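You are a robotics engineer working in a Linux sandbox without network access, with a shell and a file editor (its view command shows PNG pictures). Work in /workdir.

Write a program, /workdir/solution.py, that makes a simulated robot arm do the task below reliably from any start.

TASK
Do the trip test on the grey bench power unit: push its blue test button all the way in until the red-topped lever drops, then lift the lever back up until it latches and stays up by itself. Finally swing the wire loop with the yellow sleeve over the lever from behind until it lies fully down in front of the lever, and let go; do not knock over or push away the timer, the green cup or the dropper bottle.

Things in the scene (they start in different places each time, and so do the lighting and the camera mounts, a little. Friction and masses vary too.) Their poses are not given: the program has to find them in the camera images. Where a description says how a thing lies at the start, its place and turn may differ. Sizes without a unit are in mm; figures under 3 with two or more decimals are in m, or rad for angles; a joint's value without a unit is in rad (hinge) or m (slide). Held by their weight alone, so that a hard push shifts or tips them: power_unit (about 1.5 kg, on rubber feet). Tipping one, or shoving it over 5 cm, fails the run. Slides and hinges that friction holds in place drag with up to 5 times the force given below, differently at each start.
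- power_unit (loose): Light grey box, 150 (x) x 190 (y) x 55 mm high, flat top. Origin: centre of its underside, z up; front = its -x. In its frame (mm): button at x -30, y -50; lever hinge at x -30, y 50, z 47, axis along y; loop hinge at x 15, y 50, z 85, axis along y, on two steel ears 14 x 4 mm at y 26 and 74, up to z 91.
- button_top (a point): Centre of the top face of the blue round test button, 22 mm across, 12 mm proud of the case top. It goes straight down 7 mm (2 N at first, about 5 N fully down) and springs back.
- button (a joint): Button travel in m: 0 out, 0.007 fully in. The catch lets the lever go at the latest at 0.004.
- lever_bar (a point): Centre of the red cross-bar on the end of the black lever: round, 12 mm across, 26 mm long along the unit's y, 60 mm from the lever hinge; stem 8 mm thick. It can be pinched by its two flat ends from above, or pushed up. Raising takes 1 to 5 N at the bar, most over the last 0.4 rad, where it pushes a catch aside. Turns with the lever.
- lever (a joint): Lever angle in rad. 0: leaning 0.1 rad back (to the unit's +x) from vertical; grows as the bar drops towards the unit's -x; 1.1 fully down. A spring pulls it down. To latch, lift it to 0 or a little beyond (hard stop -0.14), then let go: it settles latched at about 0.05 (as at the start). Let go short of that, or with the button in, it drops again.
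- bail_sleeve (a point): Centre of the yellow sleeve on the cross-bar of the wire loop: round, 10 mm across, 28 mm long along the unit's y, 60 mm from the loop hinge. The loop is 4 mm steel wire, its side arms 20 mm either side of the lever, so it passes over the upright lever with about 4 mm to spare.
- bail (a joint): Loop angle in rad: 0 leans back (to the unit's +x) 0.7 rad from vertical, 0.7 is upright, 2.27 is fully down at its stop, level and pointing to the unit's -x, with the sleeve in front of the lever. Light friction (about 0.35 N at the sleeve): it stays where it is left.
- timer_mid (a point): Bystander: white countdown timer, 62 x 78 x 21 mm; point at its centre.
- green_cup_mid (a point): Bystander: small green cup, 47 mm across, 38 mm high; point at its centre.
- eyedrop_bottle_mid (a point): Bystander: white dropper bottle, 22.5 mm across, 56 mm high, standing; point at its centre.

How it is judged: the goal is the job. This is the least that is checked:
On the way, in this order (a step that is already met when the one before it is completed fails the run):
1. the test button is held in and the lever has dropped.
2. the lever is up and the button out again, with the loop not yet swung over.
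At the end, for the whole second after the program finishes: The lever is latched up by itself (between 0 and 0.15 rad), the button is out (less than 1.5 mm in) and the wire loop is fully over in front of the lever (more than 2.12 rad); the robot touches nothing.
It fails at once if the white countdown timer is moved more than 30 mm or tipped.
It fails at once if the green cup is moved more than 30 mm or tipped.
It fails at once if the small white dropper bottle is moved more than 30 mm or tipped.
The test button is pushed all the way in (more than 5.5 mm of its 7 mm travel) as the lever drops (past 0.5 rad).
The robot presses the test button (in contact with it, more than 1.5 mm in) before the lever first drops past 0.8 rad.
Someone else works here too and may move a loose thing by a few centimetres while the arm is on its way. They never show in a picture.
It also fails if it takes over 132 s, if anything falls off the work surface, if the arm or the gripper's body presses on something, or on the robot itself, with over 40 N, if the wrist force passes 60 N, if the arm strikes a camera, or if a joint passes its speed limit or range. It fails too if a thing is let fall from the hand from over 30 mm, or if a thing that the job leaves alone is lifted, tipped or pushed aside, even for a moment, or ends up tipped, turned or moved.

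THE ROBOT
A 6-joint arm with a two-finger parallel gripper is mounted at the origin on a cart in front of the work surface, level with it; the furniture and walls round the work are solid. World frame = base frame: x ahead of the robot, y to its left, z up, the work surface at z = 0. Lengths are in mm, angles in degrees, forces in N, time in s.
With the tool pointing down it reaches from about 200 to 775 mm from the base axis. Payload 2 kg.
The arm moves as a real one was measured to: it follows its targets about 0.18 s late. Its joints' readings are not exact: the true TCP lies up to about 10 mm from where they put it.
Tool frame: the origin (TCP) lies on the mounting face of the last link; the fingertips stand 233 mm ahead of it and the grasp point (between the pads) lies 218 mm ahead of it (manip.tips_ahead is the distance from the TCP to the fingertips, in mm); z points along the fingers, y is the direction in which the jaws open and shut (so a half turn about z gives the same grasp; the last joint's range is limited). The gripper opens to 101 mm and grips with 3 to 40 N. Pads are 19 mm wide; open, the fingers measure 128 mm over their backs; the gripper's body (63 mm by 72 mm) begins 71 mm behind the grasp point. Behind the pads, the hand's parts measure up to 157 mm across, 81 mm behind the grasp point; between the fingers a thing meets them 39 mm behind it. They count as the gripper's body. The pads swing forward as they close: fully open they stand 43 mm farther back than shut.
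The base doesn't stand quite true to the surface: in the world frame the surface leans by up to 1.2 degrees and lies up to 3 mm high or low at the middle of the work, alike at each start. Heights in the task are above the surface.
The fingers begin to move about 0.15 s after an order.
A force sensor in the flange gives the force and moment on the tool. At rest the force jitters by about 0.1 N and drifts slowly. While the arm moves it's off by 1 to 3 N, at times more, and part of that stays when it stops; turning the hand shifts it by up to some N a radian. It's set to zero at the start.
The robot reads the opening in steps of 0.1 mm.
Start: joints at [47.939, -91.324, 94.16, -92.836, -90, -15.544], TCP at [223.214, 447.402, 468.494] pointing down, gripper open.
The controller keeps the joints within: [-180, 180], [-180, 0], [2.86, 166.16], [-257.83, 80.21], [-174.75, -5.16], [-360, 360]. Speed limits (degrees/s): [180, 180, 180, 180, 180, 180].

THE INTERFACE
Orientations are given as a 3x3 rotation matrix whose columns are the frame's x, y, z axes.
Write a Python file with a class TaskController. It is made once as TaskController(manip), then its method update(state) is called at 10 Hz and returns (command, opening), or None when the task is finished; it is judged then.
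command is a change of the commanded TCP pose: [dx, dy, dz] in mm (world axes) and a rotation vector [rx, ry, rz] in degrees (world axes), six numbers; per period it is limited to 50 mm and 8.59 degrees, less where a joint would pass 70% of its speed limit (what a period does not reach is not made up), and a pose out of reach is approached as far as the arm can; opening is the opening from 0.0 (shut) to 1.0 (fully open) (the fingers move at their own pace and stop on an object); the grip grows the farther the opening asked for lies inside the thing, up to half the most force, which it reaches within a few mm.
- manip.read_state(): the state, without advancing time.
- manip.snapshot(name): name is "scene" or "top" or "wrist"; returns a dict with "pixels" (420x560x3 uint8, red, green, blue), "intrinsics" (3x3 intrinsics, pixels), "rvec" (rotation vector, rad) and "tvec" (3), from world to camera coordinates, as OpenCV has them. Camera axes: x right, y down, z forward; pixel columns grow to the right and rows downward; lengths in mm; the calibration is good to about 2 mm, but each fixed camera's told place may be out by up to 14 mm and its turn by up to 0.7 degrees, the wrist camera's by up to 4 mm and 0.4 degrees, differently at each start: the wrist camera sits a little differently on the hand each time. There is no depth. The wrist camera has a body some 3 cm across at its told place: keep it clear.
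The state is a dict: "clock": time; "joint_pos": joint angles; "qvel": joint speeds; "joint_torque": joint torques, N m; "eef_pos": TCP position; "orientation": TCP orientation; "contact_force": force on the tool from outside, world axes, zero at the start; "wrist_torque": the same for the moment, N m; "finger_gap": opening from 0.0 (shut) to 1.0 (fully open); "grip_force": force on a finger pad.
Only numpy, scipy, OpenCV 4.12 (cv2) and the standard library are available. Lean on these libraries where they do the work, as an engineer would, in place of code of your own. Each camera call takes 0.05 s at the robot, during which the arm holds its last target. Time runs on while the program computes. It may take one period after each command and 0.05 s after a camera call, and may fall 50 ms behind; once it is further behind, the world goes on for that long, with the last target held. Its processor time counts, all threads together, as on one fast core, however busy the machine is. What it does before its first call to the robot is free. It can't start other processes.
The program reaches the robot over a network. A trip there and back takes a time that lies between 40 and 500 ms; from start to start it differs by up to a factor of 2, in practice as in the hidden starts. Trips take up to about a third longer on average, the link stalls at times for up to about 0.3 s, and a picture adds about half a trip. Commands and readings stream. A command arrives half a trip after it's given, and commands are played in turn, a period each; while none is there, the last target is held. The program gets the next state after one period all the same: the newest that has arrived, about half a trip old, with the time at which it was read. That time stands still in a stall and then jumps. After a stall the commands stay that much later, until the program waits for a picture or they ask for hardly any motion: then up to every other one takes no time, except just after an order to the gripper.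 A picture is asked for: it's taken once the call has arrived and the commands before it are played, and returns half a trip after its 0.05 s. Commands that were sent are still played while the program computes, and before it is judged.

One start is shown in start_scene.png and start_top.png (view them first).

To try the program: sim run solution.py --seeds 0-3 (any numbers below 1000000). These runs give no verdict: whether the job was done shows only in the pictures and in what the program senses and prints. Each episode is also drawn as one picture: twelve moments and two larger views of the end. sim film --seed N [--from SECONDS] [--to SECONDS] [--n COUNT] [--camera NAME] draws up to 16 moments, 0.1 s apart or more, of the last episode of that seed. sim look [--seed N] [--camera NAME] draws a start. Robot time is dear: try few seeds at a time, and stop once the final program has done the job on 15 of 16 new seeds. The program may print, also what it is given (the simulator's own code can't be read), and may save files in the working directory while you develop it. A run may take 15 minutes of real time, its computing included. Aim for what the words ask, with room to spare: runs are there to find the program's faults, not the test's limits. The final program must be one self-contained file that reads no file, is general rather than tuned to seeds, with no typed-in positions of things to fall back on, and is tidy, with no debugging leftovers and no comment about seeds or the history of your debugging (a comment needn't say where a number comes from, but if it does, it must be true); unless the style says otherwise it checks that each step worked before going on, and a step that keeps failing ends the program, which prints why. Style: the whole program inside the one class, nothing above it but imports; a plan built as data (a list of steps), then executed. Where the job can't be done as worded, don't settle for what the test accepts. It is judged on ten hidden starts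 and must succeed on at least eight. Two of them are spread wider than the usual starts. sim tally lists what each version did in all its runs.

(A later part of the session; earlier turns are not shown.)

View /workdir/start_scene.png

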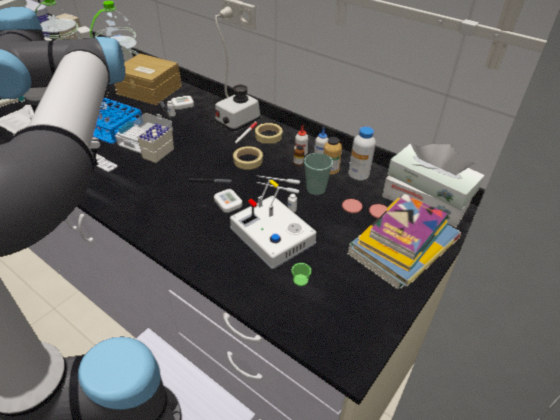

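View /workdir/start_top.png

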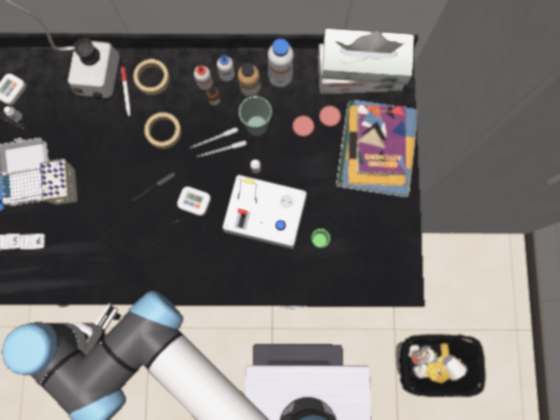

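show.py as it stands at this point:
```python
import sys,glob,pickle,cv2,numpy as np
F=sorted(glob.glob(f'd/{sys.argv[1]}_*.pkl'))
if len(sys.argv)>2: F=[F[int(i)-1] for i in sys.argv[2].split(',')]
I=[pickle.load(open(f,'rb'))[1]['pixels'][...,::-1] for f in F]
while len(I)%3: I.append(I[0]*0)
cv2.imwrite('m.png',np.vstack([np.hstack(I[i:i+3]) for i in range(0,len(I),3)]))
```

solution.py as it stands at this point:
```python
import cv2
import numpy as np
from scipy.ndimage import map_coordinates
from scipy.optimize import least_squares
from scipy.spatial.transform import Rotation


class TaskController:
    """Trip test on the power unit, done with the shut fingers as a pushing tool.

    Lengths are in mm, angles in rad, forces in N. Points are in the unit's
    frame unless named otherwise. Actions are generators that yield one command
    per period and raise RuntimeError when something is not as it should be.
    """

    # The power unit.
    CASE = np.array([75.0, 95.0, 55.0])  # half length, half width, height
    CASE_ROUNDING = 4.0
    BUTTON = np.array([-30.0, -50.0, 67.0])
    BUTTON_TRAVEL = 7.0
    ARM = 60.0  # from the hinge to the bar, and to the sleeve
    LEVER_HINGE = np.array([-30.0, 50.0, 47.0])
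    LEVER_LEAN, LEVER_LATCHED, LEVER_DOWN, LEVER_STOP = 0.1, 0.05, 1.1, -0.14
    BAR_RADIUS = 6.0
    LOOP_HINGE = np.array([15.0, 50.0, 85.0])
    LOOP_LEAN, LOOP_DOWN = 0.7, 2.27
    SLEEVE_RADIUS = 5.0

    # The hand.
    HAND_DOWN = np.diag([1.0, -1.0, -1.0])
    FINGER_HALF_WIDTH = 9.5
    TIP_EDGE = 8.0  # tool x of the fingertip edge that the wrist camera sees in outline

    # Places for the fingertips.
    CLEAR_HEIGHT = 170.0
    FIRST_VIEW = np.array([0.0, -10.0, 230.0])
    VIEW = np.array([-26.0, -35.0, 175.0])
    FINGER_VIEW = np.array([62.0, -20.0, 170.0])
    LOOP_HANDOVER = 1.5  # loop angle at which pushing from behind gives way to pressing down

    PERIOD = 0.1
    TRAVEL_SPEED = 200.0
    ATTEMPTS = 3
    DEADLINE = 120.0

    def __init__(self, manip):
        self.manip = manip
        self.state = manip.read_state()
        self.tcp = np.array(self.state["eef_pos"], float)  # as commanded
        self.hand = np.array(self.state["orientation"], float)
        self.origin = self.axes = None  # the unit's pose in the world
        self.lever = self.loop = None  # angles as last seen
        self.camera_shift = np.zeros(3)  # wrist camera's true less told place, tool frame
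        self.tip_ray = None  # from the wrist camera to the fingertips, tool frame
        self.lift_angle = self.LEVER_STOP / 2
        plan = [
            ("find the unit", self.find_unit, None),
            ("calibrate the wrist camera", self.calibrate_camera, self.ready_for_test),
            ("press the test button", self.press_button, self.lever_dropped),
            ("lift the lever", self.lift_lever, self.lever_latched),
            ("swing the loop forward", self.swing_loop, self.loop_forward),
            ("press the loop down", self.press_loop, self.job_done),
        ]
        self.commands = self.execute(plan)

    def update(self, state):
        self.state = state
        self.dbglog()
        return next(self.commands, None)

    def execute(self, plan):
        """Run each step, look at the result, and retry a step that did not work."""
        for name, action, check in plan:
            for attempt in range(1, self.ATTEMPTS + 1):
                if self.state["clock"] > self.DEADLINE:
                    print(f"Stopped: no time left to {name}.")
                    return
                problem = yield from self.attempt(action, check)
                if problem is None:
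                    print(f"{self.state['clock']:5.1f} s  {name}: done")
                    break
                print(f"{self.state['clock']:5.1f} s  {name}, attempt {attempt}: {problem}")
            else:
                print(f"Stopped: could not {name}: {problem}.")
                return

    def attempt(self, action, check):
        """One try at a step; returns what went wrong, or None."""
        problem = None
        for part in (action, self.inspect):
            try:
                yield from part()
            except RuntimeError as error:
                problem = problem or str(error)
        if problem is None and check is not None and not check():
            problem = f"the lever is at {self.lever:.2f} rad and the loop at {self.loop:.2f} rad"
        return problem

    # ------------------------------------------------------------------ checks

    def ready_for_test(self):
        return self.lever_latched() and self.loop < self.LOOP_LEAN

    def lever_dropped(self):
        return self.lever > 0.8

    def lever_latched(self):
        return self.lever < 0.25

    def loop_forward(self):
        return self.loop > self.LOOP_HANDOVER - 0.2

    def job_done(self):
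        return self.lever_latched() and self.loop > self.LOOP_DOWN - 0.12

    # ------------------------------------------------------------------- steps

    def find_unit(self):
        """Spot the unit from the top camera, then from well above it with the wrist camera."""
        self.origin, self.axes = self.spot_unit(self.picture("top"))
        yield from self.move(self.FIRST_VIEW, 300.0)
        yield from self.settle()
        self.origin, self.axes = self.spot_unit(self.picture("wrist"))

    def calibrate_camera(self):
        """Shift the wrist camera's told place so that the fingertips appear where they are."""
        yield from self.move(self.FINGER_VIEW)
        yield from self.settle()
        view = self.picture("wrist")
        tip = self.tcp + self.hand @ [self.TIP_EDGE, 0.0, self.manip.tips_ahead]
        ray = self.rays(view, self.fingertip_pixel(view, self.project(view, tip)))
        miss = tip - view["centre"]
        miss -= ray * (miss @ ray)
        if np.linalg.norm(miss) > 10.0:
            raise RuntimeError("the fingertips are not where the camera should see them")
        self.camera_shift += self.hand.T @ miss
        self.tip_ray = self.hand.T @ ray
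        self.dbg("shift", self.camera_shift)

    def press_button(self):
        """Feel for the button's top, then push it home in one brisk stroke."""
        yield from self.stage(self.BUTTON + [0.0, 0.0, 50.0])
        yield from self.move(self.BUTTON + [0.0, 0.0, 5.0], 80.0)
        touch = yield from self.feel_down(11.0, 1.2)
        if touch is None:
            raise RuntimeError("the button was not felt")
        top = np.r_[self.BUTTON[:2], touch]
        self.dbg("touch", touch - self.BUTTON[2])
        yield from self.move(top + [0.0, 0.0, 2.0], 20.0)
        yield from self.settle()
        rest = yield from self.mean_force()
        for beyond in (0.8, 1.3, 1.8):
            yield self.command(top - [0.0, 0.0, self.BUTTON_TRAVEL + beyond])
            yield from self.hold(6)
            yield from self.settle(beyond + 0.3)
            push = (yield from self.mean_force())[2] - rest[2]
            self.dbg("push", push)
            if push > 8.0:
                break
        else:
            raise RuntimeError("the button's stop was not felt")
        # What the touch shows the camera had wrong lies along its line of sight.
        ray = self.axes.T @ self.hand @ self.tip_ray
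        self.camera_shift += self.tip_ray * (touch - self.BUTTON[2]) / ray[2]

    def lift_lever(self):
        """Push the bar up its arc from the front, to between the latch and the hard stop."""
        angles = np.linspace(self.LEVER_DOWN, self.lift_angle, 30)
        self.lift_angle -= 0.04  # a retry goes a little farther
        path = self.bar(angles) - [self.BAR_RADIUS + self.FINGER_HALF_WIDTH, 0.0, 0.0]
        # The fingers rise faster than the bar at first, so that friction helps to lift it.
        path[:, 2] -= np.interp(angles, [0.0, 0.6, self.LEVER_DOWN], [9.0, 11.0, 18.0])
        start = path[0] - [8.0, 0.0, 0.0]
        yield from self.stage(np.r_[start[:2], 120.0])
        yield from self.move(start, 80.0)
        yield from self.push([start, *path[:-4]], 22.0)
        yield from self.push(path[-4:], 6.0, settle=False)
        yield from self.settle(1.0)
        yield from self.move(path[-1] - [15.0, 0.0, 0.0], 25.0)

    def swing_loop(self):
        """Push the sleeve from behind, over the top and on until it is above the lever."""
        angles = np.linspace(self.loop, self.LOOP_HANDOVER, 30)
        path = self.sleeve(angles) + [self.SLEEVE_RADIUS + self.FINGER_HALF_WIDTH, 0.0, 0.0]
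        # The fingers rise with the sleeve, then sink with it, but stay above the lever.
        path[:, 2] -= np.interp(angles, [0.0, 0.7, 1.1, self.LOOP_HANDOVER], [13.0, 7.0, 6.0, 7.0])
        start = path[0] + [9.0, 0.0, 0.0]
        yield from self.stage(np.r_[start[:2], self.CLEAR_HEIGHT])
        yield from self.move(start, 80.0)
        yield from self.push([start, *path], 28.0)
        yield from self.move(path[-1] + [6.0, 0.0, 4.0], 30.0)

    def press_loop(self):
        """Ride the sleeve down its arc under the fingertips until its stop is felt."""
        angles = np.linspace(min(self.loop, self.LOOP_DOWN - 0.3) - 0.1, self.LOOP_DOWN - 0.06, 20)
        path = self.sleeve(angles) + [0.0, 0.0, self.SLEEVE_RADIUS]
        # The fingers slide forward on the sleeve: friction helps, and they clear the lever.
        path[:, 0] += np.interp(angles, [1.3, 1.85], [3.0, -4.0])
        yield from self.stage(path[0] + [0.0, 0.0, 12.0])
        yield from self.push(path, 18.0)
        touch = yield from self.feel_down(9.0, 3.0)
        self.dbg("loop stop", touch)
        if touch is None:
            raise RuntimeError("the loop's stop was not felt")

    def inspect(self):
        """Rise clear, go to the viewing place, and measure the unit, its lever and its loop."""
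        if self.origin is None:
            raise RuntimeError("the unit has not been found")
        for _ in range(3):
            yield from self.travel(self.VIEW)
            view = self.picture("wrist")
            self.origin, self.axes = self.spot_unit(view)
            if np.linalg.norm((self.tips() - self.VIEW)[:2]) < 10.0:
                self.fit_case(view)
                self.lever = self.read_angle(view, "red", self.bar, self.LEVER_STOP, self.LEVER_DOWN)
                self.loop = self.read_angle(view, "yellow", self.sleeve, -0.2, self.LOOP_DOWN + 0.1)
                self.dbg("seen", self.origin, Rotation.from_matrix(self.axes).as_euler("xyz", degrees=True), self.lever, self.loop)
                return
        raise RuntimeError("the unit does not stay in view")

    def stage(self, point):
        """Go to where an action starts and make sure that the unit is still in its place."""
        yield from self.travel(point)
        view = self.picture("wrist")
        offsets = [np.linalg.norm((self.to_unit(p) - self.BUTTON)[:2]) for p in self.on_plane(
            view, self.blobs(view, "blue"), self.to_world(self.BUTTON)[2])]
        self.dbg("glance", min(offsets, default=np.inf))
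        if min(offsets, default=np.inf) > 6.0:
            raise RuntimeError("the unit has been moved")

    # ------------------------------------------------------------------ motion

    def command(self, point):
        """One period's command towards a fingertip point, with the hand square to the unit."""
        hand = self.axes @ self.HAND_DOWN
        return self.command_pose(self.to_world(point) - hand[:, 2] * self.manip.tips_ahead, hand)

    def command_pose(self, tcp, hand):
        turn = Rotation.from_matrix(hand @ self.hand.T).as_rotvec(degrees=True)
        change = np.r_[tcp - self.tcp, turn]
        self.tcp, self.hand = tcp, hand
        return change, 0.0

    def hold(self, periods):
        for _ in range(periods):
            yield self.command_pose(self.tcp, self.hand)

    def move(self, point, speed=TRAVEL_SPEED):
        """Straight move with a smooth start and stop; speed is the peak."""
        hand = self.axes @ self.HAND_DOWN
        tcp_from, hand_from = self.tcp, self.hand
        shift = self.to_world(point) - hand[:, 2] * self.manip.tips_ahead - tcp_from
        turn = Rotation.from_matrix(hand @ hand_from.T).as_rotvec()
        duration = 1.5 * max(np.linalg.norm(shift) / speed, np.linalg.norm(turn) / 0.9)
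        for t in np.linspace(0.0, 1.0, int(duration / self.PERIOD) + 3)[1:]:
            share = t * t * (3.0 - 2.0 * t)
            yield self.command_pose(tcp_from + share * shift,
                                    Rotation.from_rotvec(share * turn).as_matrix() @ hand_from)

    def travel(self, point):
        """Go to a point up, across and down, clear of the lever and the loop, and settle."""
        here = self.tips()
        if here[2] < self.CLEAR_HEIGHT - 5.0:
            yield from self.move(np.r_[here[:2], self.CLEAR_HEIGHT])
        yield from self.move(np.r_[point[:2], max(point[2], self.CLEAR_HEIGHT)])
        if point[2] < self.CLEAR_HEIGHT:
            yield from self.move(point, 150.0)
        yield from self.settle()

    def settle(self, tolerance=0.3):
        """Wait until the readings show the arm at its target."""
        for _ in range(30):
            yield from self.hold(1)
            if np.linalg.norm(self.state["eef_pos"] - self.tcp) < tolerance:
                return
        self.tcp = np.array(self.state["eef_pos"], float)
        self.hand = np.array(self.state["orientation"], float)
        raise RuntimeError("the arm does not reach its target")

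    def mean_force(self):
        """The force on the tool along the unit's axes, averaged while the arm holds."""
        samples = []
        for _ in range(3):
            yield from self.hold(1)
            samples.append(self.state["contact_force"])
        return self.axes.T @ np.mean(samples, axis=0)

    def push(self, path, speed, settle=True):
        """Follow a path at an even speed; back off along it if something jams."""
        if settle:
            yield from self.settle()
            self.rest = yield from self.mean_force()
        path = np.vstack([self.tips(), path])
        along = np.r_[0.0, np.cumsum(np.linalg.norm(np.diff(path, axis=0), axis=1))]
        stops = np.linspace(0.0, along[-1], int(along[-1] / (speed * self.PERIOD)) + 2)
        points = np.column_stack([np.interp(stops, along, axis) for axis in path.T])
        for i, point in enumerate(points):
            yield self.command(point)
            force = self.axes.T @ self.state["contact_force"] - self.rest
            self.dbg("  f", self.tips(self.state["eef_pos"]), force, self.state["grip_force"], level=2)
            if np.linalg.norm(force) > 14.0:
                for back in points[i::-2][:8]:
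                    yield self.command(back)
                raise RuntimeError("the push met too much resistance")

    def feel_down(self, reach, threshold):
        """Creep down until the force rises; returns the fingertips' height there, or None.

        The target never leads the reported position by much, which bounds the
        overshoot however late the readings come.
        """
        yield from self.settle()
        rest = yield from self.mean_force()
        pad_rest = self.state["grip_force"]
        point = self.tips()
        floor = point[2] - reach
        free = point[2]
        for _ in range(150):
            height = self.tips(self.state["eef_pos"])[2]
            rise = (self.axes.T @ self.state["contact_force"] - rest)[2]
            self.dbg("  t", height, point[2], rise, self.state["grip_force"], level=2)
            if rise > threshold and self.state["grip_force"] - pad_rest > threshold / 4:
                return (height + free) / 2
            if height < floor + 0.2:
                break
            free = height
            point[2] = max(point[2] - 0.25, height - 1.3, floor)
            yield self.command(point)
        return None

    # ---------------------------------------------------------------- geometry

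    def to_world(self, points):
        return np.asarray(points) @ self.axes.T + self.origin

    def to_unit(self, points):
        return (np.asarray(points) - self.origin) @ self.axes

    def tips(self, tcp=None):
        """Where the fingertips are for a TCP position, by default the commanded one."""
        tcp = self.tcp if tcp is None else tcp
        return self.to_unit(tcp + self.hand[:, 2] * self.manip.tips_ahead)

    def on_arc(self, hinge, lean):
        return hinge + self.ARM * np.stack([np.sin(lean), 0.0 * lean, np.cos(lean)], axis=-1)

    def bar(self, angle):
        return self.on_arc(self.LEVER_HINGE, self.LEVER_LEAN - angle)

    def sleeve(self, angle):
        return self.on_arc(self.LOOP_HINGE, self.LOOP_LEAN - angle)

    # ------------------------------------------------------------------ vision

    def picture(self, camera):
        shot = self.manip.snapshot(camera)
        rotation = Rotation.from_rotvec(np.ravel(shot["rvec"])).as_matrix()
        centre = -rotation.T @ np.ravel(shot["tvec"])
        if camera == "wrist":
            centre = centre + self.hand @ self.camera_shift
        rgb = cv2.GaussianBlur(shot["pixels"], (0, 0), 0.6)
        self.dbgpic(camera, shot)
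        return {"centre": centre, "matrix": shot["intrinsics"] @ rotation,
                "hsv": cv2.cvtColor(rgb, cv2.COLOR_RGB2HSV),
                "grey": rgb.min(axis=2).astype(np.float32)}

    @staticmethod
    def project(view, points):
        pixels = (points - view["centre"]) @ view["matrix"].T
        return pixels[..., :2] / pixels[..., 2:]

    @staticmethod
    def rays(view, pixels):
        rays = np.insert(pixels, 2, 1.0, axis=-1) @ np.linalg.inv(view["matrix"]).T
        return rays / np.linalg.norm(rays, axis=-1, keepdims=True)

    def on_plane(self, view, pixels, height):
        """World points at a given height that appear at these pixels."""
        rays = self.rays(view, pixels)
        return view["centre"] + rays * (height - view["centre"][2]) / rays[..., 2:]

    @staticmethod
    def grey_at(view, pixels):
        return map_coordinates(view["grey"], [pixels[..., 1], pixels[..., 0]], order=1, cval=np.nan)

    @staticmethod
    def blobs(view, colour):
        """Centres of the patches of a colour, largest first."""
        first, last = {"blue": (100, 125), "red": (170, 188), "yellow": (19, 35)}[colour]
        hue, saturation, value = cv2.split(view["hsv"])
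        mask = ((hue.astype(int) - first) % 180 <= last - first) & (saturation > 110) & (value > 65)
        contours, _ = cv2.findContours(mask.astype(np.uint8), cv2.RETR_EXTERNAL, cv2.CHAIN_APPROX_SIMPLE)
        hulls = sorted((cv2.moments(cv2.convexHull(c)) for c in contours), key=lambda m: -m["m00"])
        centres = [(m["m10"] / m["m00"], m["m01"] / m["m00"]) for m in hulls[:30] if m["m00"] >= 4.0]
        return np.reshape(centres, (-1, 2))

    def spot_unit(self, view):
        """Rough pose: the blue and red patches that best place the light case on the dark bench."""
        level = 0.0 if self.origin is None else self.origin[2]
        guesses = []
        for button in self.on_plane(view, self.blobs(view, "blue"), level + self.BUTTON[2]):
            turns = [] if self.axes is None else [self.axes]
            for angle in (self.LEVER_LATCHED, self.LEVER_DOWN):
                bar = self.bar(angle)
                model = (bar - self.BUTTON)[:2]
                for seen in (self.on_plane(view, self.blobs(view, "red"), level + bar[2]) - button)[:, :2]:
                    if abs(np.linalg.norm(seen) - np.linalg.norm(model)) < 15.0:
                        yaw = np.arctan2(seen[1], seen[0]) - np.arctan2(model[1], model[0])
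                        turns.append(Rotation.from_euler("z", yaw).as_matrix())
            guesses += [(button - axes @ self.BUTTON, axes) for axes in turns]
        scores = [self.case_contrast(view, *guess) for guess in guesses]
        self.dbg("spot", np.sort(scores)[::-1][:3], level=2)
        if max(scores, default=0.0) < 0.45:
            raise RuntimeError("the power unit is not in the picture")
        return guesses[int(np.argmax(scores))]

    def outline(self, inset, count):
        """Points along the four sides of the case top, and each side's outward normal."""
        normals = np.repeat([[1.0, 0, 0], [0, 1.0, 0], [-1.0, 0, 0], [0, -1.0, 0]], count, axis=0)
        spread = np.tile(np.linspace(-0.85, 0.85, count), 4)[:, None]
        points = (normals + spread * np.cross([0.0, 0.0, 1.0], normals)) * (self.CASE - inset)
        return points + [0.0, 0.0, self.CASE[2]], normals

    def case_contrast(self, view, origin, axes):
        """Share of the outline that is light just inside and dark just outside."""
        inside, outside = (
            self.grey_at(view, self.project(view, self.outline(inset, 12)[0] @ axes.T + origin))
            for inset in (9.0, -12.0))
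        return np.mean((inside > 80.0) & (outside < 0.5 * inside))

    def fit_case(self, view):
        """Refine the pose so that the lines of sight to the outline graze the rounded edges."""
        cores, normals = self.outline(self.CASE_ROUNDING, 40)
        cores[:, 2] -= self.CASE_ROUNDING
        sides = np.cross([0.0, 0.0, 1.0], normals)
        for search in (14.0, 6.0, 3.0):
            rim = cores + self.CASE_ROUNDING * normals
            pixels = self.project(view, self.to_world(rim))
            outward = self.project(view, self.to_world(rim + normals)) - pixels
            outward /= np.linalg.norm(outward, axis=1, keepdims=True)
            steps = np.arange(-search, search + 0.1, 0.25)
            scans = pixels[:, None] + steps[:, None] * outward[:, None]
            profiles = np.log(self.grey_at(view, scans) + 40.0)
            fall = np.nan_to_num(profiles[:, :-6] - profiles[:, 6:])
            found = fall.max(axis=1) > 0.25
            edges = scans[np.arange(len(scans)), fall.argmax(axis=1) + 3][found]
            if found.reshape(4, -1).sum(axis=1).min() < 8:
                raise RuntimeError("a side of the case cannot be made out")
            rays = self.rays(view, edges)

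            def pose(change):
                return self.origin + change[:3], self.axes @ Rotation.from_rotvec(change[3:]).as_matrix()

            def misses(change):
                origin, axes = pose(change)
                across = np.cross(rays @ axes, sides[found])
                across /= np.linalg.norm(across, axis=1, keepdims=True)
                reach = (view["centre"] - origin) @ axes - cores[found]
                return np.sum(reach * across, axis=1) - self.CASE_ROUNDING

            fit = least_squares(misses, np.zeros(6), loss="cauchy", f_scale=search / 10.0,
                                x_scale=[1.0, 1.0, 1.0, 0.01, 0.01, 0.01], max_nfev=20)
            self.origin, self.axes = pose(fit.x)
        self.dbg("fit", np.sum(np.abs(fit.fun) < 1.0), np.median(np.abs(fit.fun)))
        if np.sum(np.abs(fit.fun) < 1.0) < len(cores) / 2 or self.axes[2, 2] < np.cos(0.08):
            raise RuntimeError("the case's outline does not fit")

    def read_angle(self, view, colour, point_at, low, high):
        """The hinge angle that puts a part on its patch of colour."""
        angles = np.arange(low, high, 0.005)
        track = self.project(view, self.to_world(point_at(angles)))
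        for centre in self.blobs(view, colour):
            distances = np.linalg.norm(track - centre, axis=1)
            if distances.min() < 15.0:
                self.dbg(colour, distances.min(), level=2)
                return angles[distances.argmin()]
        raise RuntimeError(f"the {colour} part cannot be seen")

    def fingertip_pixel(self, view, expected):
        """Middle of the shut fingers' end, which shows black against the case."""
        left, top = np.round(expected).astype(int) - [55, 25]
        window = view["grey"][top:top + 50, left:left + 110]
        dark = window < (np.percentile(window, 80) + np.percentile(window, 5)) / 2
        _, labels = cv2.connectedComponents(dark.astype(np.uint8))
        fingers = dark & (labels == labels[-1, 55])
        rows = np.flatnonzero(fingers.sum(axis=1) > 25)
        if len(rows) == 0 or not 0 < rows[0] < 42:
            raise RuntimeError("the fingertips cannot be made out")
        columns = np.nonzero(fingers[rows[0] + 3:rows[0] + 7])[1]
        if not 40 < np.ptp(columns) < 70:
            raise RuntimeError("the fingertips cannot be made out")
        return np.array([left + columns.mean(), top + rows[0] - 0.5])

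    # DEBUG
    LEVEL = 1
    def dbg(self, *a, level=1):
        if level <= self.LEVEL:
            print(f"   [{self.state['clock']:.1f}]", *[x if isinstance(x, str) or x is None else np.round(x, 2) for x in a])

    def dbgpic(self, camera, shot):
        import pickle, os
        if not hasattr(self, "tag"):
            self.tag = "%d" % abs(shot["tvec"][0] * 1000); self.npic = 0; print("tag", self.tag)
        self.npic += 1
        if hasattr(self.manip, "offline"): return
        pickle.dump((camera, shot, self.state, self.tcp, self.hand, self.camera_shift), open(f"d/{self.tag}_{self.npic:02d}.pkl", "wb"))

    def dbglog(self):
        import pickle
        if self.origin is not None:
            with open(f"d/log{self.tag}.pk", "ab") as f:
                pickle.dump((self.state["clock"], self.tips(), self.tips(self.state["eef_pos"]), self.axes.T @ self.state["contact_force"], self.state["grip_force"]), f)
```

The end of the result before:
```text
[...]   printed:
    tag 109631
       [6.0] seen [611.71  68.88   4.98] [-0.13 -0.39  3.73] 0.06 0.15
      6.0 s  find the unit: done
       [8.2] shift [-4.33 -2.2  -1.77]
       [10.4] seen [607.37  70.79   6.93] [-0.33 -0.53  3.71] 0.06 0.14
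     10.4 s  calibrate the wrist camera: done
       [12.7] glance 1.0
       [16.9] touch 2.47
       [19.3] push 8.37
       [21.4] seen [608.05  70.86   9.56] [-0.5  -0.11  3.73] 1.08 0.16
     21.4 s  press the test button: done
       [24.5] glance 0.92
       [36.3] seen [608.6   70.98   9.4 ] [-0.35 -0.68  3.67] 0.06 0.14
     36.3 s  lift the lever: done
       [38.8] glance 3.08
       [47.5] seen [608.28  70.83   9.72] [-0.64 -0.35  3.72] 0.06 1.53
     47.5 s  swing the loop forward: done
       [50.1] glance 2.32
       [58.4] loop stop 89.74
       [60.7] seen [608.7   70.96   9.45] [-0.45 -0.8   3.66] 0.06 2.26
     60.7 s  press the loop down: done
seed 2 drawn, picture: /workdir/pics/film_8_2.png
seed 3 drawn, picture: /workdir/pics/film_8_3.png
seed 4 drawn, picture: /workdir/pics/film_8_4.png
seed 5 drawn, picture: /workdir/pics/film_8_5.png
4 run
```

```bash
cd /workdir; python3 show.py 107652 6,8,10,11,12,13; cat > logs.py <<'E'
import pickle,sys,numpy as np
def load(t):
    L=[];f=open(f'd/log{t}.pk','rb')
    while 1:
        try:L.append(np.hstack(pickle.load(f)))
        except EOFError: return np.array(L)
if __name__=='__main__':
  np.set_printoptions(suppress=True,precision=2,linewidth=150)
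  for t in sys.argv[1:]:
    L=load(t); i=np.argmax((L[:,3]<65)&(L[:,2]<0))
    print(t); print(L[i+2:i+14,[0,3,6,9,10]].T)
    m=(L[:,5]>40)&(L[:,6]<100)&(L[:,4]>-56)&(L[:,0]<L[i,0]+22)
    print(L[m][:,[4,10]].T)
    m=(L[:,5]>40)&(L[:,0]<L[i,0]+18); print('lever max pad',L[m,10].max(),'loop',L[(L[:,0]>L[i,0]+20),10].max())
E
python3 logs.py 107652 91063 128001 109631
```

View /workdir/m.png

```text
107652
[[19.27 19.34 19.43 19.54 19.67 19.73 19.86 19.97 20.07 20.13 20.26 20.38]
 [61.53 61.53 61.53 61.53 61.53 61.53 61.53 61.53 61.53 61.53 64.57 72.82]
 [71.33 71.34 71.33 69.74 64.65 63.38 62.2  62.11 62.09 62.09 62.09 62.08]
 [-0.09 -0.16  0.01  0.47  4.03  4.73  6.4  10.06 10.8  10.96 11.43 10.92]
 [ 0.    0.    0.    0.    1.93  2.18  3.22  4.95  5.31  5.38  5.44  5.46]]
[[-55.11 -52.44 -50.28 -48.29 -46.46 -45.63 -44.39 -43.61 -43.01 -42.39 -42.15 -41.73 -40.93 -40.37 -39.76 -39.24 -38.49 -37.92 -37.31 -36.84 -36.23
  -35.78 -35.55 -35.43 -35.4  -35.45 -35.79 -36.59 -37.91 -39.34 -41.67 -43.96 -45.67 -47.77 -48.39 -49.63 -50.13]
 [  1.04   0.91   0.88   0.31   0.25   0.24   0.02   0.     0.     0.08   0.13   0.22   0.37   0.47   0.54   0.54   0.54   0.54   0.53   0.53   0.53
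    0.53   0.53   0.52   0.52   0.52   0.52   0.52   0.53   0.54   0.2    0.     0.     0.     0.     0.     0.  ]]
lever max pad 1.874809266300872 loop 4.910585302859545
91063
[[24.06 24.16 24.27 24.38 24.48 24.6  24.7  24.82 24.91 24.93 25.03 25.15]
 [59.58 59.58 59.58 59.58 59.58 59.58 59.58 59.58 59.58 59.58 59.58 62.67]
 [69.38 69.38 69.38 69.37 67.78 62.98 61.01 60.22 60.1  60.09 60.08 60.07]
 [-0.79 -0.87 -0.82 -0.62  0.57  4.01  4.62  4.78  7.41  7.65  8.31  8.73]
 [ 0.    0.    0.    0.    0.    1.84  2.24  2.4   3.8   3.94  4.21  4.31]]
[[-55.11 -52.97 -50.64 -48.47 -46.54 -45.49 -45.03 -44.41 -43.62 -43.33 -42.76 -42.05 -41.4  -40.83 -40.6  -40.04 -39.33 -38.77 -38.06 -37.64 -37.07
  -36.32 -35.96 -35.6  -35.48 -35.41 -35.39 -35.38 -35.42 -35.53 -36.   -36.59 -38.13 -39.75 -41.76 -43.38 -43.38 -45.14 -48.04 -49.68 -50.11]
 [  1.01   0.94   0.91   0.62   0.52   0.25   0.36   0.17   0.     0.     0.     0.13   0.26   0.37   0.41   0.5    0.54   0.54   0.54   0.53   0.53
    0.53   0.52   0.52   0.52   0.52   0.52   0.52   0.52   0.52   0.52   0.52   0.53   0.52   0.16   0.     0.     0.     0.     0.     0.  ]]
lever max pad 1.8981938502793128 loop 6.032973043620586
128001
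[[17.43 17.52 17.62 17.73 17.82 17.93 18.03 18.13 18.23 18.32 18.41 18.52]
 [63.74 63.74 63.74 63.74 63.74 63.74 63.74 63.74 63.74 67.38 77.15 91.29]
 [73.54 73.54 72.55 68.21 65.6  64.59 64.34 64.31 64.3  64.3  64.3  64.3 ]
 [-0.22 -0.26  0.55  3.27  5.14  5.48 10.25 11.32 11.84 11.9  12.14 11.76]
 [ 0.    0.    0.    1.63  2.18  2.38  4.85  5.4   5.58  5.63  5.65  5.66]]
[[-54.95 -52.99 -51.01 -48.67 -47.42 -45.5  -44.88 -44.26 -43.62 -43.14 -42.47 -41.96 -41.31 -40.79 -40.19 -39.62 -39.25 -38.59 -37.93 -37.41 -36.85
  -36.19 -35.75 -35.53 -35.44 -35.4  -35.43 -35.71 -36.46 -37.62 -39.17 -40.66 -42.09 -44.34 -45.44 -47.81 -48.78 -49.98]
 [  1.06   1.     0.9    0.77   0.58   0.23   0.38   0.08   0.     0.     0.03   0.14   0.28   0.37   0.48   0.54   0.54   0.54   0.54   0.53   0.53
    0.53   0.52   0.52   0.52   0.52   0.52   0.52   0.52   0.53   0.54   0.39   0.1    0.     0.     0.     0.     0.  ]]
lever max pad 1.498218197375536 loop 5.398116745054722
109631
[[18.53 18.62 18.73 18.83 18.92 19.02 19.13 19.23 19.34 19.43 19.51 19.63]
 [61.67 61.67 61.67 61.67 61.67 61.67 61.67 61.67 61.67 64.7  72.94 85.07]
 [71.47 71.47 69.56 65.34 63.46 62.5  62.25 62.24 62.24 62.23 62.23 62.23]
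 [-0.47 -0.65  0.8   3.58  4.75  5.35  7.38  8.29  8.16  8.53  8.37  8.53]
 [ 0.    0.    0.    1.8   2.18  2.37  3.42  3.73  3.84  3.87  3.88  3.88]]
[[-54.55 -52.25 -49.92 -48.29 -46.3  -45.31 -44.81 -44.   -43.71 -43.   -42.39 -41.78 -41.29 -40.79 -40.56 -39.62 -39.06 -38.54 -38.3  -37.36 -36.94
  -36.28 -35.88 -35.63 -35.44 -35.4  -35.46 -35.66 -36.46 -37.76 -39.81 -40.98 -43.61 -45.5  -47.77 -49.09 -49.78 -50.01]
 [  1.02   0.94   0.79   0.55   0.34   0.31   0.07   0.     0.     0.     0.14   0.26   0.36   0.45   0.48   0.55   0.54   0.54   0.54   0.54   0.53
    0.53   0.53   0.53   0.52   0.52   0.52   0.52   0.53   0.53   0.54   0.39   0.     0.     0.     0.     0.     0.  ]]
lever max pad 2.086438648402691 loop 4.194859536364675
```

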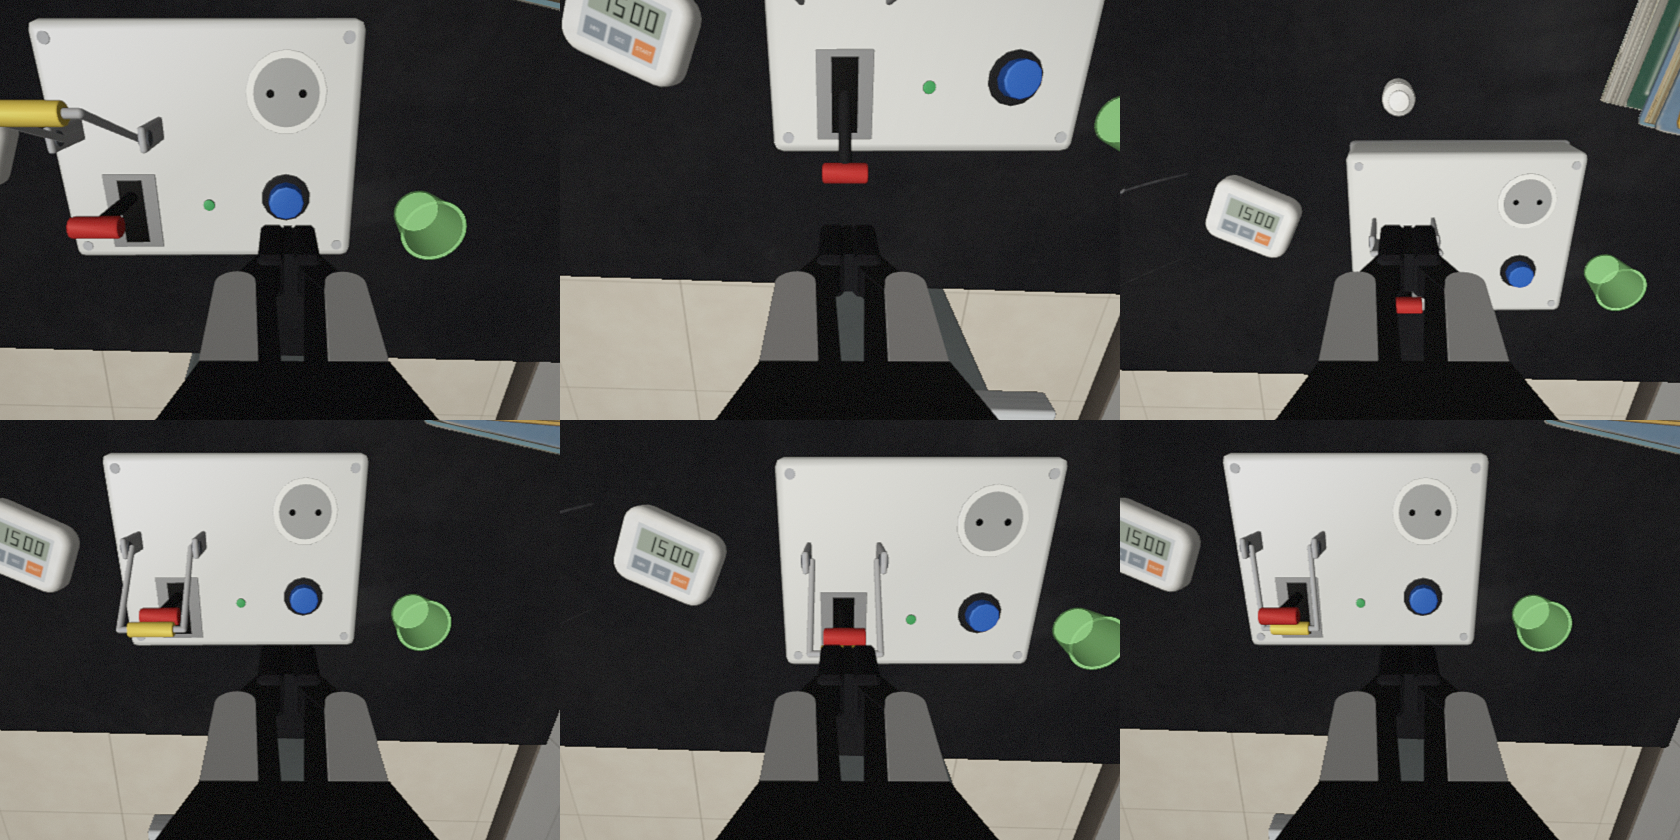

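```bash
cd /workdir; python3 - <<'E'
s=open('solution.py').read()
def rep(a,b):
    global s
    assert s.count(a)==1,a
    s=s.replace(a,b)
def between(a,b,new):
    global s
    i=s.index(a); j=s.index(b,i); s=s[:i]+new+s[j:]
rep("    BUTTON_TRAVEL = 7.0\n","    BUTTON_BODY = BUTTON - [0.0, 0.0, 3.5]  # middle of the blue that shows, side wall included\n    BUTTON_TRAVEL = 7.0\n")
rep("FIRST_VIEW = np.array([0.0, -10.0, 230.0])","HIGH_VIEW = np.array([-20.0, -10.0, 240.0])")
rep("DEADLINE = 120.0","DEADLINE = 115.0\n    JAM_FORCE = 14.0")
rep("        self.lift_angle = self.LEVER_STOP / 2\n","        self.lift_angle = self.LEVER_STOP / 2  # how far the lever is to be pushed\n")
between("    def find_unit","    def calibrate_camera",'''    def find_unit(self):
        """Spot the unit from the top camera, then from well above it with the wrist camera."""
        if self.origin is None:
            self.origin, self.axes = self.spot_unit(self.picture("top"))
        self.dbg("rough", self.origin)
        yield from self.move(self.HIGH_VIEW, 300.0)
        yield from self.settle()
        self.origin, self.axes = self.spot_unit(self.picture("wrist"))

''')
rep("""[0.0, 0.0, 5.0], 80.0)
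        touch = yield from self.feel_down(11.0, 1.2)""","""[0.0, 0.0, 10.0], 80.0)
        touch = yield from self.feel_down(15.0, 1.2)""")
rep("(0.8, 1.3, 1.8)","(1.3, 1.9)")
rep("        self.lift_angle -= 0.04  # a retry goes a little farther\n","")
rep("""        yield from self.push([start, *path[:-4]], 22.0)
        yield from self.push(path[-4:], 6.0, settle=False)
        yield from self.settle(1.0)
""","""        yield from self.push(path, 20.0)
        yield from self.settle(1.0)
        self.lift_angle -= 0.03  # a retry goes a little farther
""")
rep('''above the lever."""
        angles = np.linspace(self.loop,''','''above the lever."""
        if self.loop_forward():
            return
        angles = np.linspace(self.loop,''')
rep("self.push([start, *path], 28.0)","self.push(path, 28.0)")
between("    def inspect","    # ------------------------------------------------------------------ motion",'''    def inspect(self):
        """Rise clear and measure the unit; if that fails, find it again and measure once more."""
        if self.origin is None:
            raise RuntimeError("the unit has not been found")
        try:
            yield from self.measure()
        except RuntimeError as e:
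            self.dbg("RELOOK", str(e))
            yield from self.find_unit()
            yield from self.measure()

    def measure(self):
        """From the viewing place, measure the unit's pose and its lever's and loop's angles."""
        yield from self.travel(self.VIEW)
        view = self.picture("wrist")
        self.origin, self.axes = self.spot_unit(view)
        if np.linalg.norm((self.tips() - self.VIEW)[:2]) > 12.0:
            raise RuntimeError("the unit has been moved")
        self.origin, self.axes = self.fit_case(view)
        if self.button_offset(view) > 4.0:
            raise RuntimeError("the button does not match the case's outline")
        self.lever = self.read_angle(view, "red", self.bar, self.LEVER_STOP, self.LEVER_DOWN)
        self.loop = self.read_angle(view, "yellow", self.sleeve, -0.2, self.LOOP_DOWN + 0.1)
        self.dbg("seen", self.origin, Rotation.from_matrix(self.axes).as_euler("xyz", degrees=True), self.lever, self.loop, self.button_offset(view))

    def stage(self, point):
        """Go to where an action starts and make sure that the unit is still in its place."""
        yield from self.travel(point)
        off = self.button_offset(self.picture("wrist"))
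        self.dbg("glance", off)
        if off > 6.0:
            raise RuntimeError("the unit has been moved")

''')
rep('''speed, settle=True):
        """Follow a path at an even speed; back off along it if something jams."""
        if settle:
            yield from self.settle()
            self.rest = yield from self.mean_force()
''','''speed):
        """Follow a path at an even speed; back off along it if something jams."""
        yield from self.settle()
        rest = yield from self.mean_force()
''')
rep("- self.rest","- rest"); rep("(force) > 14.0","(force) > self.JAM_FORCE")
rep("""        level = 0.0 if""","""        level = 0.0 if""")
rep("""level + self.BUTTON[2]):""","""level + self.BUTTON_BODY[2]):""")
rep("axes @ self.BUTTON, axes","axes @ self.BUTTON_BODY, axes")
between("    def fit_case","    def read_angle",'''    def fit_case(self, view):
        """Exact pose: the lines of sight to the case's outline must graze its rounded edges."""
        cores, normals = self.outline(self.CASE_ROUNDING, 40)
        cores[:, 2] -= self.CASE_ROUNDING
        rim = cores + self.CASE_ROUNDING * normals
        sides = np.cross([0.0, 0.0, 1.0], normals)

        def unpack(pose):
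            return pose[:3], Rotation.from_euler("xyz", pose[3:]).as_matrix()

        def misses(pose, rays, found):
            origin, axes = unpack(pose)
            across = np.cross(rays @ axes, sides[found])
            across /= np.linalg.norm(across, axis=1, keepdims=True)
            reach = (view["centre"] - origin) @ axes - cores[found]
            leaning = 40.0 * pose[3:5]  # the bench is close to level
            return np.r_[np.sum(reach * across, axis=1) - self.CASE_ROUNDING, leaning]

        pose = np.r_[self.origin, Rotation.from_matrix(self.axes).as_euler("xyz")]
        for search in (14.0, 6.0, 3.0):
            origin, axes = unpack(pose)
            pixels = self.project(view, rim @ axes.T + origin)
            outward = self.project(view, (rim + normals) @ axes.T + origin) - pixels
            edges, found = self.edge_pixels(view, pixels, outward, search)
            fit = least_squares(misses, pose, args=(self.rays(view, edges), found), loss="cauchy",
                                f_scale=search / 10.0, x_scale=[1, 1, 1, 0.01, 0.01, 0.01], max_nfev=20)
            pose = fit.x
        self.dbg("fit", np.sum(np.abs(fit.fun) < 1.0), np.median(np.abs(fit.fun)))
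        if np.mean(found) * np.mean(np.abs(fit.fun) < 1.0) < 0.6 or np.abs(pose[3:5]).max() > 0.05:
            raise RuntimeError("the case's outline does not fit")
        return unpack(pose)

    def edge_pixels(self, view, pixels, outward, search):
        """The sharpest fall from light to dark near each pixel, and which pixels have one."""
        outward = outward / np.linalg.norm(outward, axis=1, keepdims=True)
        steps = np.arange(-search, search + 0.1, 0.25)
        scans = pixels[:, None] + steps[:, None] * outward[:, None]
        profiles = np.log(self.grey_at(view, scans) + 40.0)
        fall = np.nan_to_num(profiles[:, :-6] - profiles[:, 6:])
        found = fall.max(axis=1) > 0.25
        return scans[np.arange(len(scans)), fall.argmax(axis=1) + 3][found], found

    def button_offset(self, view):
        """How far the button is seen from where the unit's known pose puts it."""
        button = self.to_world(self.BUTTON_BODY)
        seen = self.on_plane(view, self.blobs(view, "blue"), button[2])
        return np.linalg.norm(seen - button, axis=1).min(initial=np.inf)

''')
open('solution.py','w').write(s)
E
cat > off4.py <<'E'
import pickle,numpy as np,sys,glob,cv2
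from solution import *
class M:
    tips_ahead=233.5; offline=1
    def read_state(s): return s.st
    def snapshot(s,n): return s.d
m=M(); TaskController.LEVEL=0
for f in sorted(glob.glob('d/*_01.pkl')):
    n,m.d,m.st=pickle.load(open(f,'rb'))[:3]
    c=TaskController(m); c.tag=1;c.npic=0; v=c.picture(n); c.origin,c.axes=c.spot_unit(v)
    o=[]
    for p in (c.BUTTON,c.bar(.05)):
        u=c.project(v,c.to_world(p)).round().astype(int); w=v['hsv'][u[1]-1:u[1]+2,u[0]-1:u[0]+2].reshape(-1,3); o.append(np.median(w,0))
    print(f,c.origin.round(),o,len(c.blobs(v,'blue')),len(c.blobs(v,'red')),c.case_contrast(v,c.origin,c.axes))
    n,m.d,m.st=pickle.load(open(f.replace('_01','_03'),'rb'))[:3]
    v=c.picture(n); c.origin,c.axes=c.spot_unit(v); c.origin,c.axes=c.fit_case(v); b=c.read_angle(v,'yellow',c.sleeve,-.2,2.3)
    o=[]
    for p in (c.BUTTON,c.bar(.05),c.sleeve(b)):
        u=c.project(v,c.to_world(p)).round().astype(int); w=v['hsv'][u[1]-1:u[1]+2,u[0]-1:u[0]+2].reshape(-1,3); o.append(np.median(w,0))
    print('    ',c.origin.round(),Rotation.from_matrix(c.axes).as_euler("xyz", degrees=True).round(2),c.button_offset(v).round(1),*o)
E
python3 off4.py
```

```text
d/105811_01.pkl [558. 114.   0.] [array([109., 160., 228.]), array([  1., 170., 209.])] 4 7 1.0
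     [571. 100.   7.] [ 0.18 -0.25 -2.52] 1.6 [110. 121. 192.] [  1. 180. 213.] [ 25. 138. 234.]
d/107652_01.pkl [527.  41.  -0.] [array([110., 165., 220.]), array([  0., 173., 172.])] 6 6 1.0
     [517.  36.   6.] [-0.79 -0.28  2.61] 0.2 [109. 178. 179.] [  1. 183. 183.] [ 27. 130. 222.]
d/109631_01.pkl [603.  69.   0.] [array([108., 151., 243.]), array([  1., 168., 224.])] 6 6 1.0
     [612.  69.   5.] [-0.07 -0.34  3.73] 0.5 [107. 158. 210.] [  1. 184. 204.] [ 30. 132. 212.]
d/128001_01.pkl [497.  79.   0.] [array([107., 151., 241.]), array([  0., 160., 233.])] 5 6 1.0
     [511.  72.   3.] [ -0.03  -0.31 -15.19] 1.1 [108. 138. 201.] [  1. 180. 200.] [ 28. 139. 214.]
d/91063_01.pkl [487. 101.   0.] [array([110., 147., 224.]), array([  0., 167., 214.])] 6 6 1.0
     [490. 112.   8.] [-0.16 -0.03 18.32] 0.4 [107. 150. 187.] [  1. 187. 180.] [ 24. 140. 217.]
```

```bash
cd /workdir; sed -i 's/(saturation > 110)/(saturation > 80)/' solution.py; python3 off4.py | cut -c1-70; sim run solution.py --seeds 6-11 > r.txt; grep -v -e ' fit ' -e ': done' r.txt
```

```text
d/105811_01.pkl [559. 114.   0.] [array([109., 160., 228.]), array([  
     [571. 100.   7.] [ 0.22 -0.26 -2.52] 1.2 [110. 121. 192.] [  1. 1
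d/107652_01.pkl [527.  41.   0.] [array([110., 165., 220.]), array([  
     [517.  36.   6.] [-0.74 -0.29  2.61] 0.3 [109. 178. 179.] [  1. 1
d/109631_01.pkl [603.  69.   0.] [array([108., 151., 243.]), array([  
     [612.  69.   5.] [-0.08 -0.34  3.74] 0.5 [107. 158. 210.] [  1. 1
d/128001_01.pkl [497.  78.   0.] [array([107., 151., 241.]), array([  
     [511.  72.   3.] [ -0.03  -0.32 -15.18] 0.8 [108. 138. 201.] [  1
d/91063_01.pkl [487. 101.   0.] [array([110., 147., 224.]), array([  0
     [490. 112.   8.] [-0.15 -0.04 18.32] 0.3 [107. 150. 187.] [  1. 1
seed 6: ran (75.54 s)
  peaks (forces smoothed over 0.04 s; joint_speed as a share of its limit): {'wrist_N': 15.17, 'joint_speed': 0.18}
  printed:
    tag 46552
       [0.0] rough [563.03  99.85   0.  ]
       [6.6] seen [568.6  100.92   9.61] [ 0.   -0.16  3.2 ] 0.07 0.03 0.41
       [9.3] shift [-0.22 -2.26 -0.03]
       [11.8] seen [568.37 103.26   9.68] [ 0.02 -0.35  3.17] 0.06 0.03 0.42
       [14.5] glance 0.3
       [24.7] touch -0.49
       [27.7] push 14.67
       [30.1] seen [568.05 103.15   9.43] [-0.24 -0.2   3.28] 1.08 0.03 0.27
       [33.4] glance 1.03
       [45.1] seen [567.94 103.19   9.46] [-0.14 -0.08  3.24] 0.06 0.03 0.29
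       [48.1] glance 1.34
       [57.8] seen [567.91 103.19   9.44] [-0.15 -0.06  3.2 ] 0.06 1.51 0.23
       [60.9] glance 1.14
       [70.6] loop stop 88.99
       [73.2] seen [567.89 103.25   9.34] [ 0.03 -0.04  3.21] 0.06 2.25 0.4
seed 7: ran (64.44 s)
  peaks (forces smoothed over 0.04 s; joint_speed as a share of its limit): {'wrist_N': 18.25, 'joint_speed': 0.21}
  printed:
    tag 70105
       [0.0] rough [501.03  60.74   0.  ]
       [5.8] seen [503.76  61.45   7.52] [ -0.31  -0.19 -11.71] 0.07 0.36 0.21
       [8.0] shift [-0.65 -0.03 -0.29]
       [10.1] seen [503.18  61.61   7.78] [ -0.3   -0.31 -11.74] 0.07 0.36 0.17
       [12.7] glance 0.05
       [20.4] touch 0.82
       [22.8] push 16.57
       [24.9] seen [503.67  61.61   8.5 ] [ -0.23  -0.49 -11.79] 1.07 0.36 0.14
       [27.8] glance 1.46
       [38.9] seen [503.67  61.74   8.44] [  0.03  -0.3  -11.72] 0.06 0.36 0.42
       [41.2] glance 0.59
       [49.3] seen [503.81  61.61   8.46] [ -0.13  -0.52 -11.68] 0.06 1.5 0.44
       [51.8] glance 0.88
       [60.0] loop stop 90.02
       [62.3] seen [503.24  61.62   8.89] [ -0.38   0.05 -11.71] 0.06 2.25 0.19
seed 8: ran (65.96 s)
  peaks (forces smoothed over 0.04 s; joint_speed as a share of its limit): {'wrist_N': 19.8, 'joint_speed': 0.21}
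  printed:
    tag 125799
       [0.0] rough [491.52  39.85   0.  ]
       [6.0] seen [493.66  48.92   7.13] [ -0.07  -0.31 -13.66] 0.06 0.11 0.83
       [8.2] shift [-0.2   0.04 -0.09]
       [10.4] seen [493.52  48.9    7.22] [ -0.14  -0.41 -13.68] 0.06 0.11 0.64
       [12.8] glance 0.54
       [20.3] touch 1.5
       [22.8] push 17.71
       [24.9] seen [494.04  48.76   8.92] [ -0.28  -0.25 -13.69] 1.08 0.11 0.61
       [27.8] glance 0.53
       [38.9] seen [493.92  48.72   8.95] [ -0.37  -0.15 -13.67] 0.07 0.11 0.7
       [41.4] glance 0.63
       [50.2] seen [493.98  48.73   8.95] [ -0.4   -0.25 -13.66] 0.06 1.49 0.7
       [52.7] glance 0.73
       [61.4] loop stop 89.48
       [63.9] seen [494.02  48.65   9.02] [ -0.52  -0.29 -13.66] 0.06 2.25 0.52
seed 9: ran (74.62 s)
  peaks (forces smoothed over 0.04 s; joint_speed as a share of its limit): {'wrist_N': 18.69, 'joint_speed': 0.22}
  printed:
    tag 68706
       [0.0] rough [504.69   4.52   0.  ]
       [6.9] seen [497.35  -2.26   6.91] [-0.56 -0.42 13.84] 0.07 0.12 1.32
       [9.5] shift [-1.13 -2.94 -0.41]
       [12.2] seen [4.9577e+02 3.8000e-01 7.3400e+00] [-0.6  -0.65 13.83] 0.06 0.11 1.2
       [15.1] glance 1.95
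       [24.3] touch 1.68
       [26.9] push 16.59
       [29.2] seen [496.25   0.64   8.94] [-0.44 -0.35 13.8 ] 1.07 0.12 1.35
       [32.6] glance 0.49
       [44.5] seen [496.46   0.6    9.04] [-0.64 -0.51 13.86] 0.07 0.12 1.35
       [47.5] glance 1.14
       [56.9] seen [496.27   0.66   8.95] [-0.42 -0.35 13.82] 0.06 1.49 1.37
       [60.0] glance 1.47
       [69.6] loop stop 89.78
       [72.2] seen [496.42   0.65   8.92] [-0.52 -0.51 13.83] 0.06 2.22 1.35
seed 10: ran (74.35 s)
  peaks (forces smoothed over 0.04 s; joint_speed as a share of its limit): {'wrist_N': 19.15, 'joint_speed': 0.21}
  printed:
    tag 138498
       [0.0] rough [452.11 129.19   0.  ]
       [6.3] seen [454.11 125.64   4.52] [-0.37 -0.24 17.8 ] 0.07 0.06 0.19
       [9.0] shift [0.26 1.64 0.11]
       [11.9] seen [454.92 124.13   4.41] [-0.56 -0.35 17.82] 0.06 0.06 0.04
       [14.7] glance 0.39
       [22.6] touch 3.62
       [25.5] push 17.08
       [27.9] seen [456.23 124.86   7.86] [-0.   -0.11 17.84] 1.07 0.07 0.42
       [31.6] glance 0.98
       [43.6] seen [456.57 124.77   8.02] [-0.36 -0.42 17.8 ] 0.06 0.06 0.18
       [46.6] glance 1.86
       [56.4] seen [456.3  124.91   7.91] [ 0.08 -0.17 17.84] 0.06 1.52 0.56
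       [59.6] glance 1.35
       [69.2] loop stop 89.52
       [71.9] seen [456.56 124.77   8.04] [-0.37 -0.42 17.8 ] 0.06 2.26 0.13
seed 11: ran (63.62 s)
  peaks (forces smoothed over 0.04 s; joint_speed as a share of its limit): {'wrist_N': 19.87, 'joint_speed': 0.21}
  printed:
    tag 83609
       [0.0] rough [510.04  34.69   0.  ]
       [5.9] seen [526.38  33.24   5.69] [ -0.57  -0.35 -17.93] 0.07 0.25 0.34
       [8.0] shift [ 1.13 -2.43  0.6 ]
       [10.2] seen [528.21  35.1    5.09] [ -0.68  -0.48 -17.93] 0.07 0.25 0.15
       [12.6] glance 0.38
       [18.9] touch 3.39
       [21.3] push 18.5
       [23.4] seen [529.52  34.91   8.7 ] [ -0.76  -0.17 -17.83] 1.09 0.26 0.2
       [26.5] glance 1.32
       [37.7] seen [529.86  34.85   8.59] [ -0.57  -0.48 -17.89] 0.07 0.25 0.24
       [40.2] glance 0.87
       [48.4] seen [529.51  34.95   8.89] [ -0.7   -0.05 -17.89] 0.06 1.54 0.16
       [51.0] glance 1.12
       [59.2] loop stop 89.96
       [61.6] seen [529.87  34.77   8.64] [ -0.68  -0.43 -17.9 ] 0.06 2.26 0.21
seed 6 drawn, picture: /workdir/pics/film_14_6.png
seed 7 drawn, picture: /workdir/pics/film_14_7.png
seed 8 drawn, picture: /workdir/pics/film_14_8.png
seed 9 drawn, picture: /workdir/pics/film_14_9.png
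seed 10 drawn, picture: /workdir/pics/film_14_10.png
seed 11 drawn, picture: /workdir/pics/film_14_11.png
6 run
```

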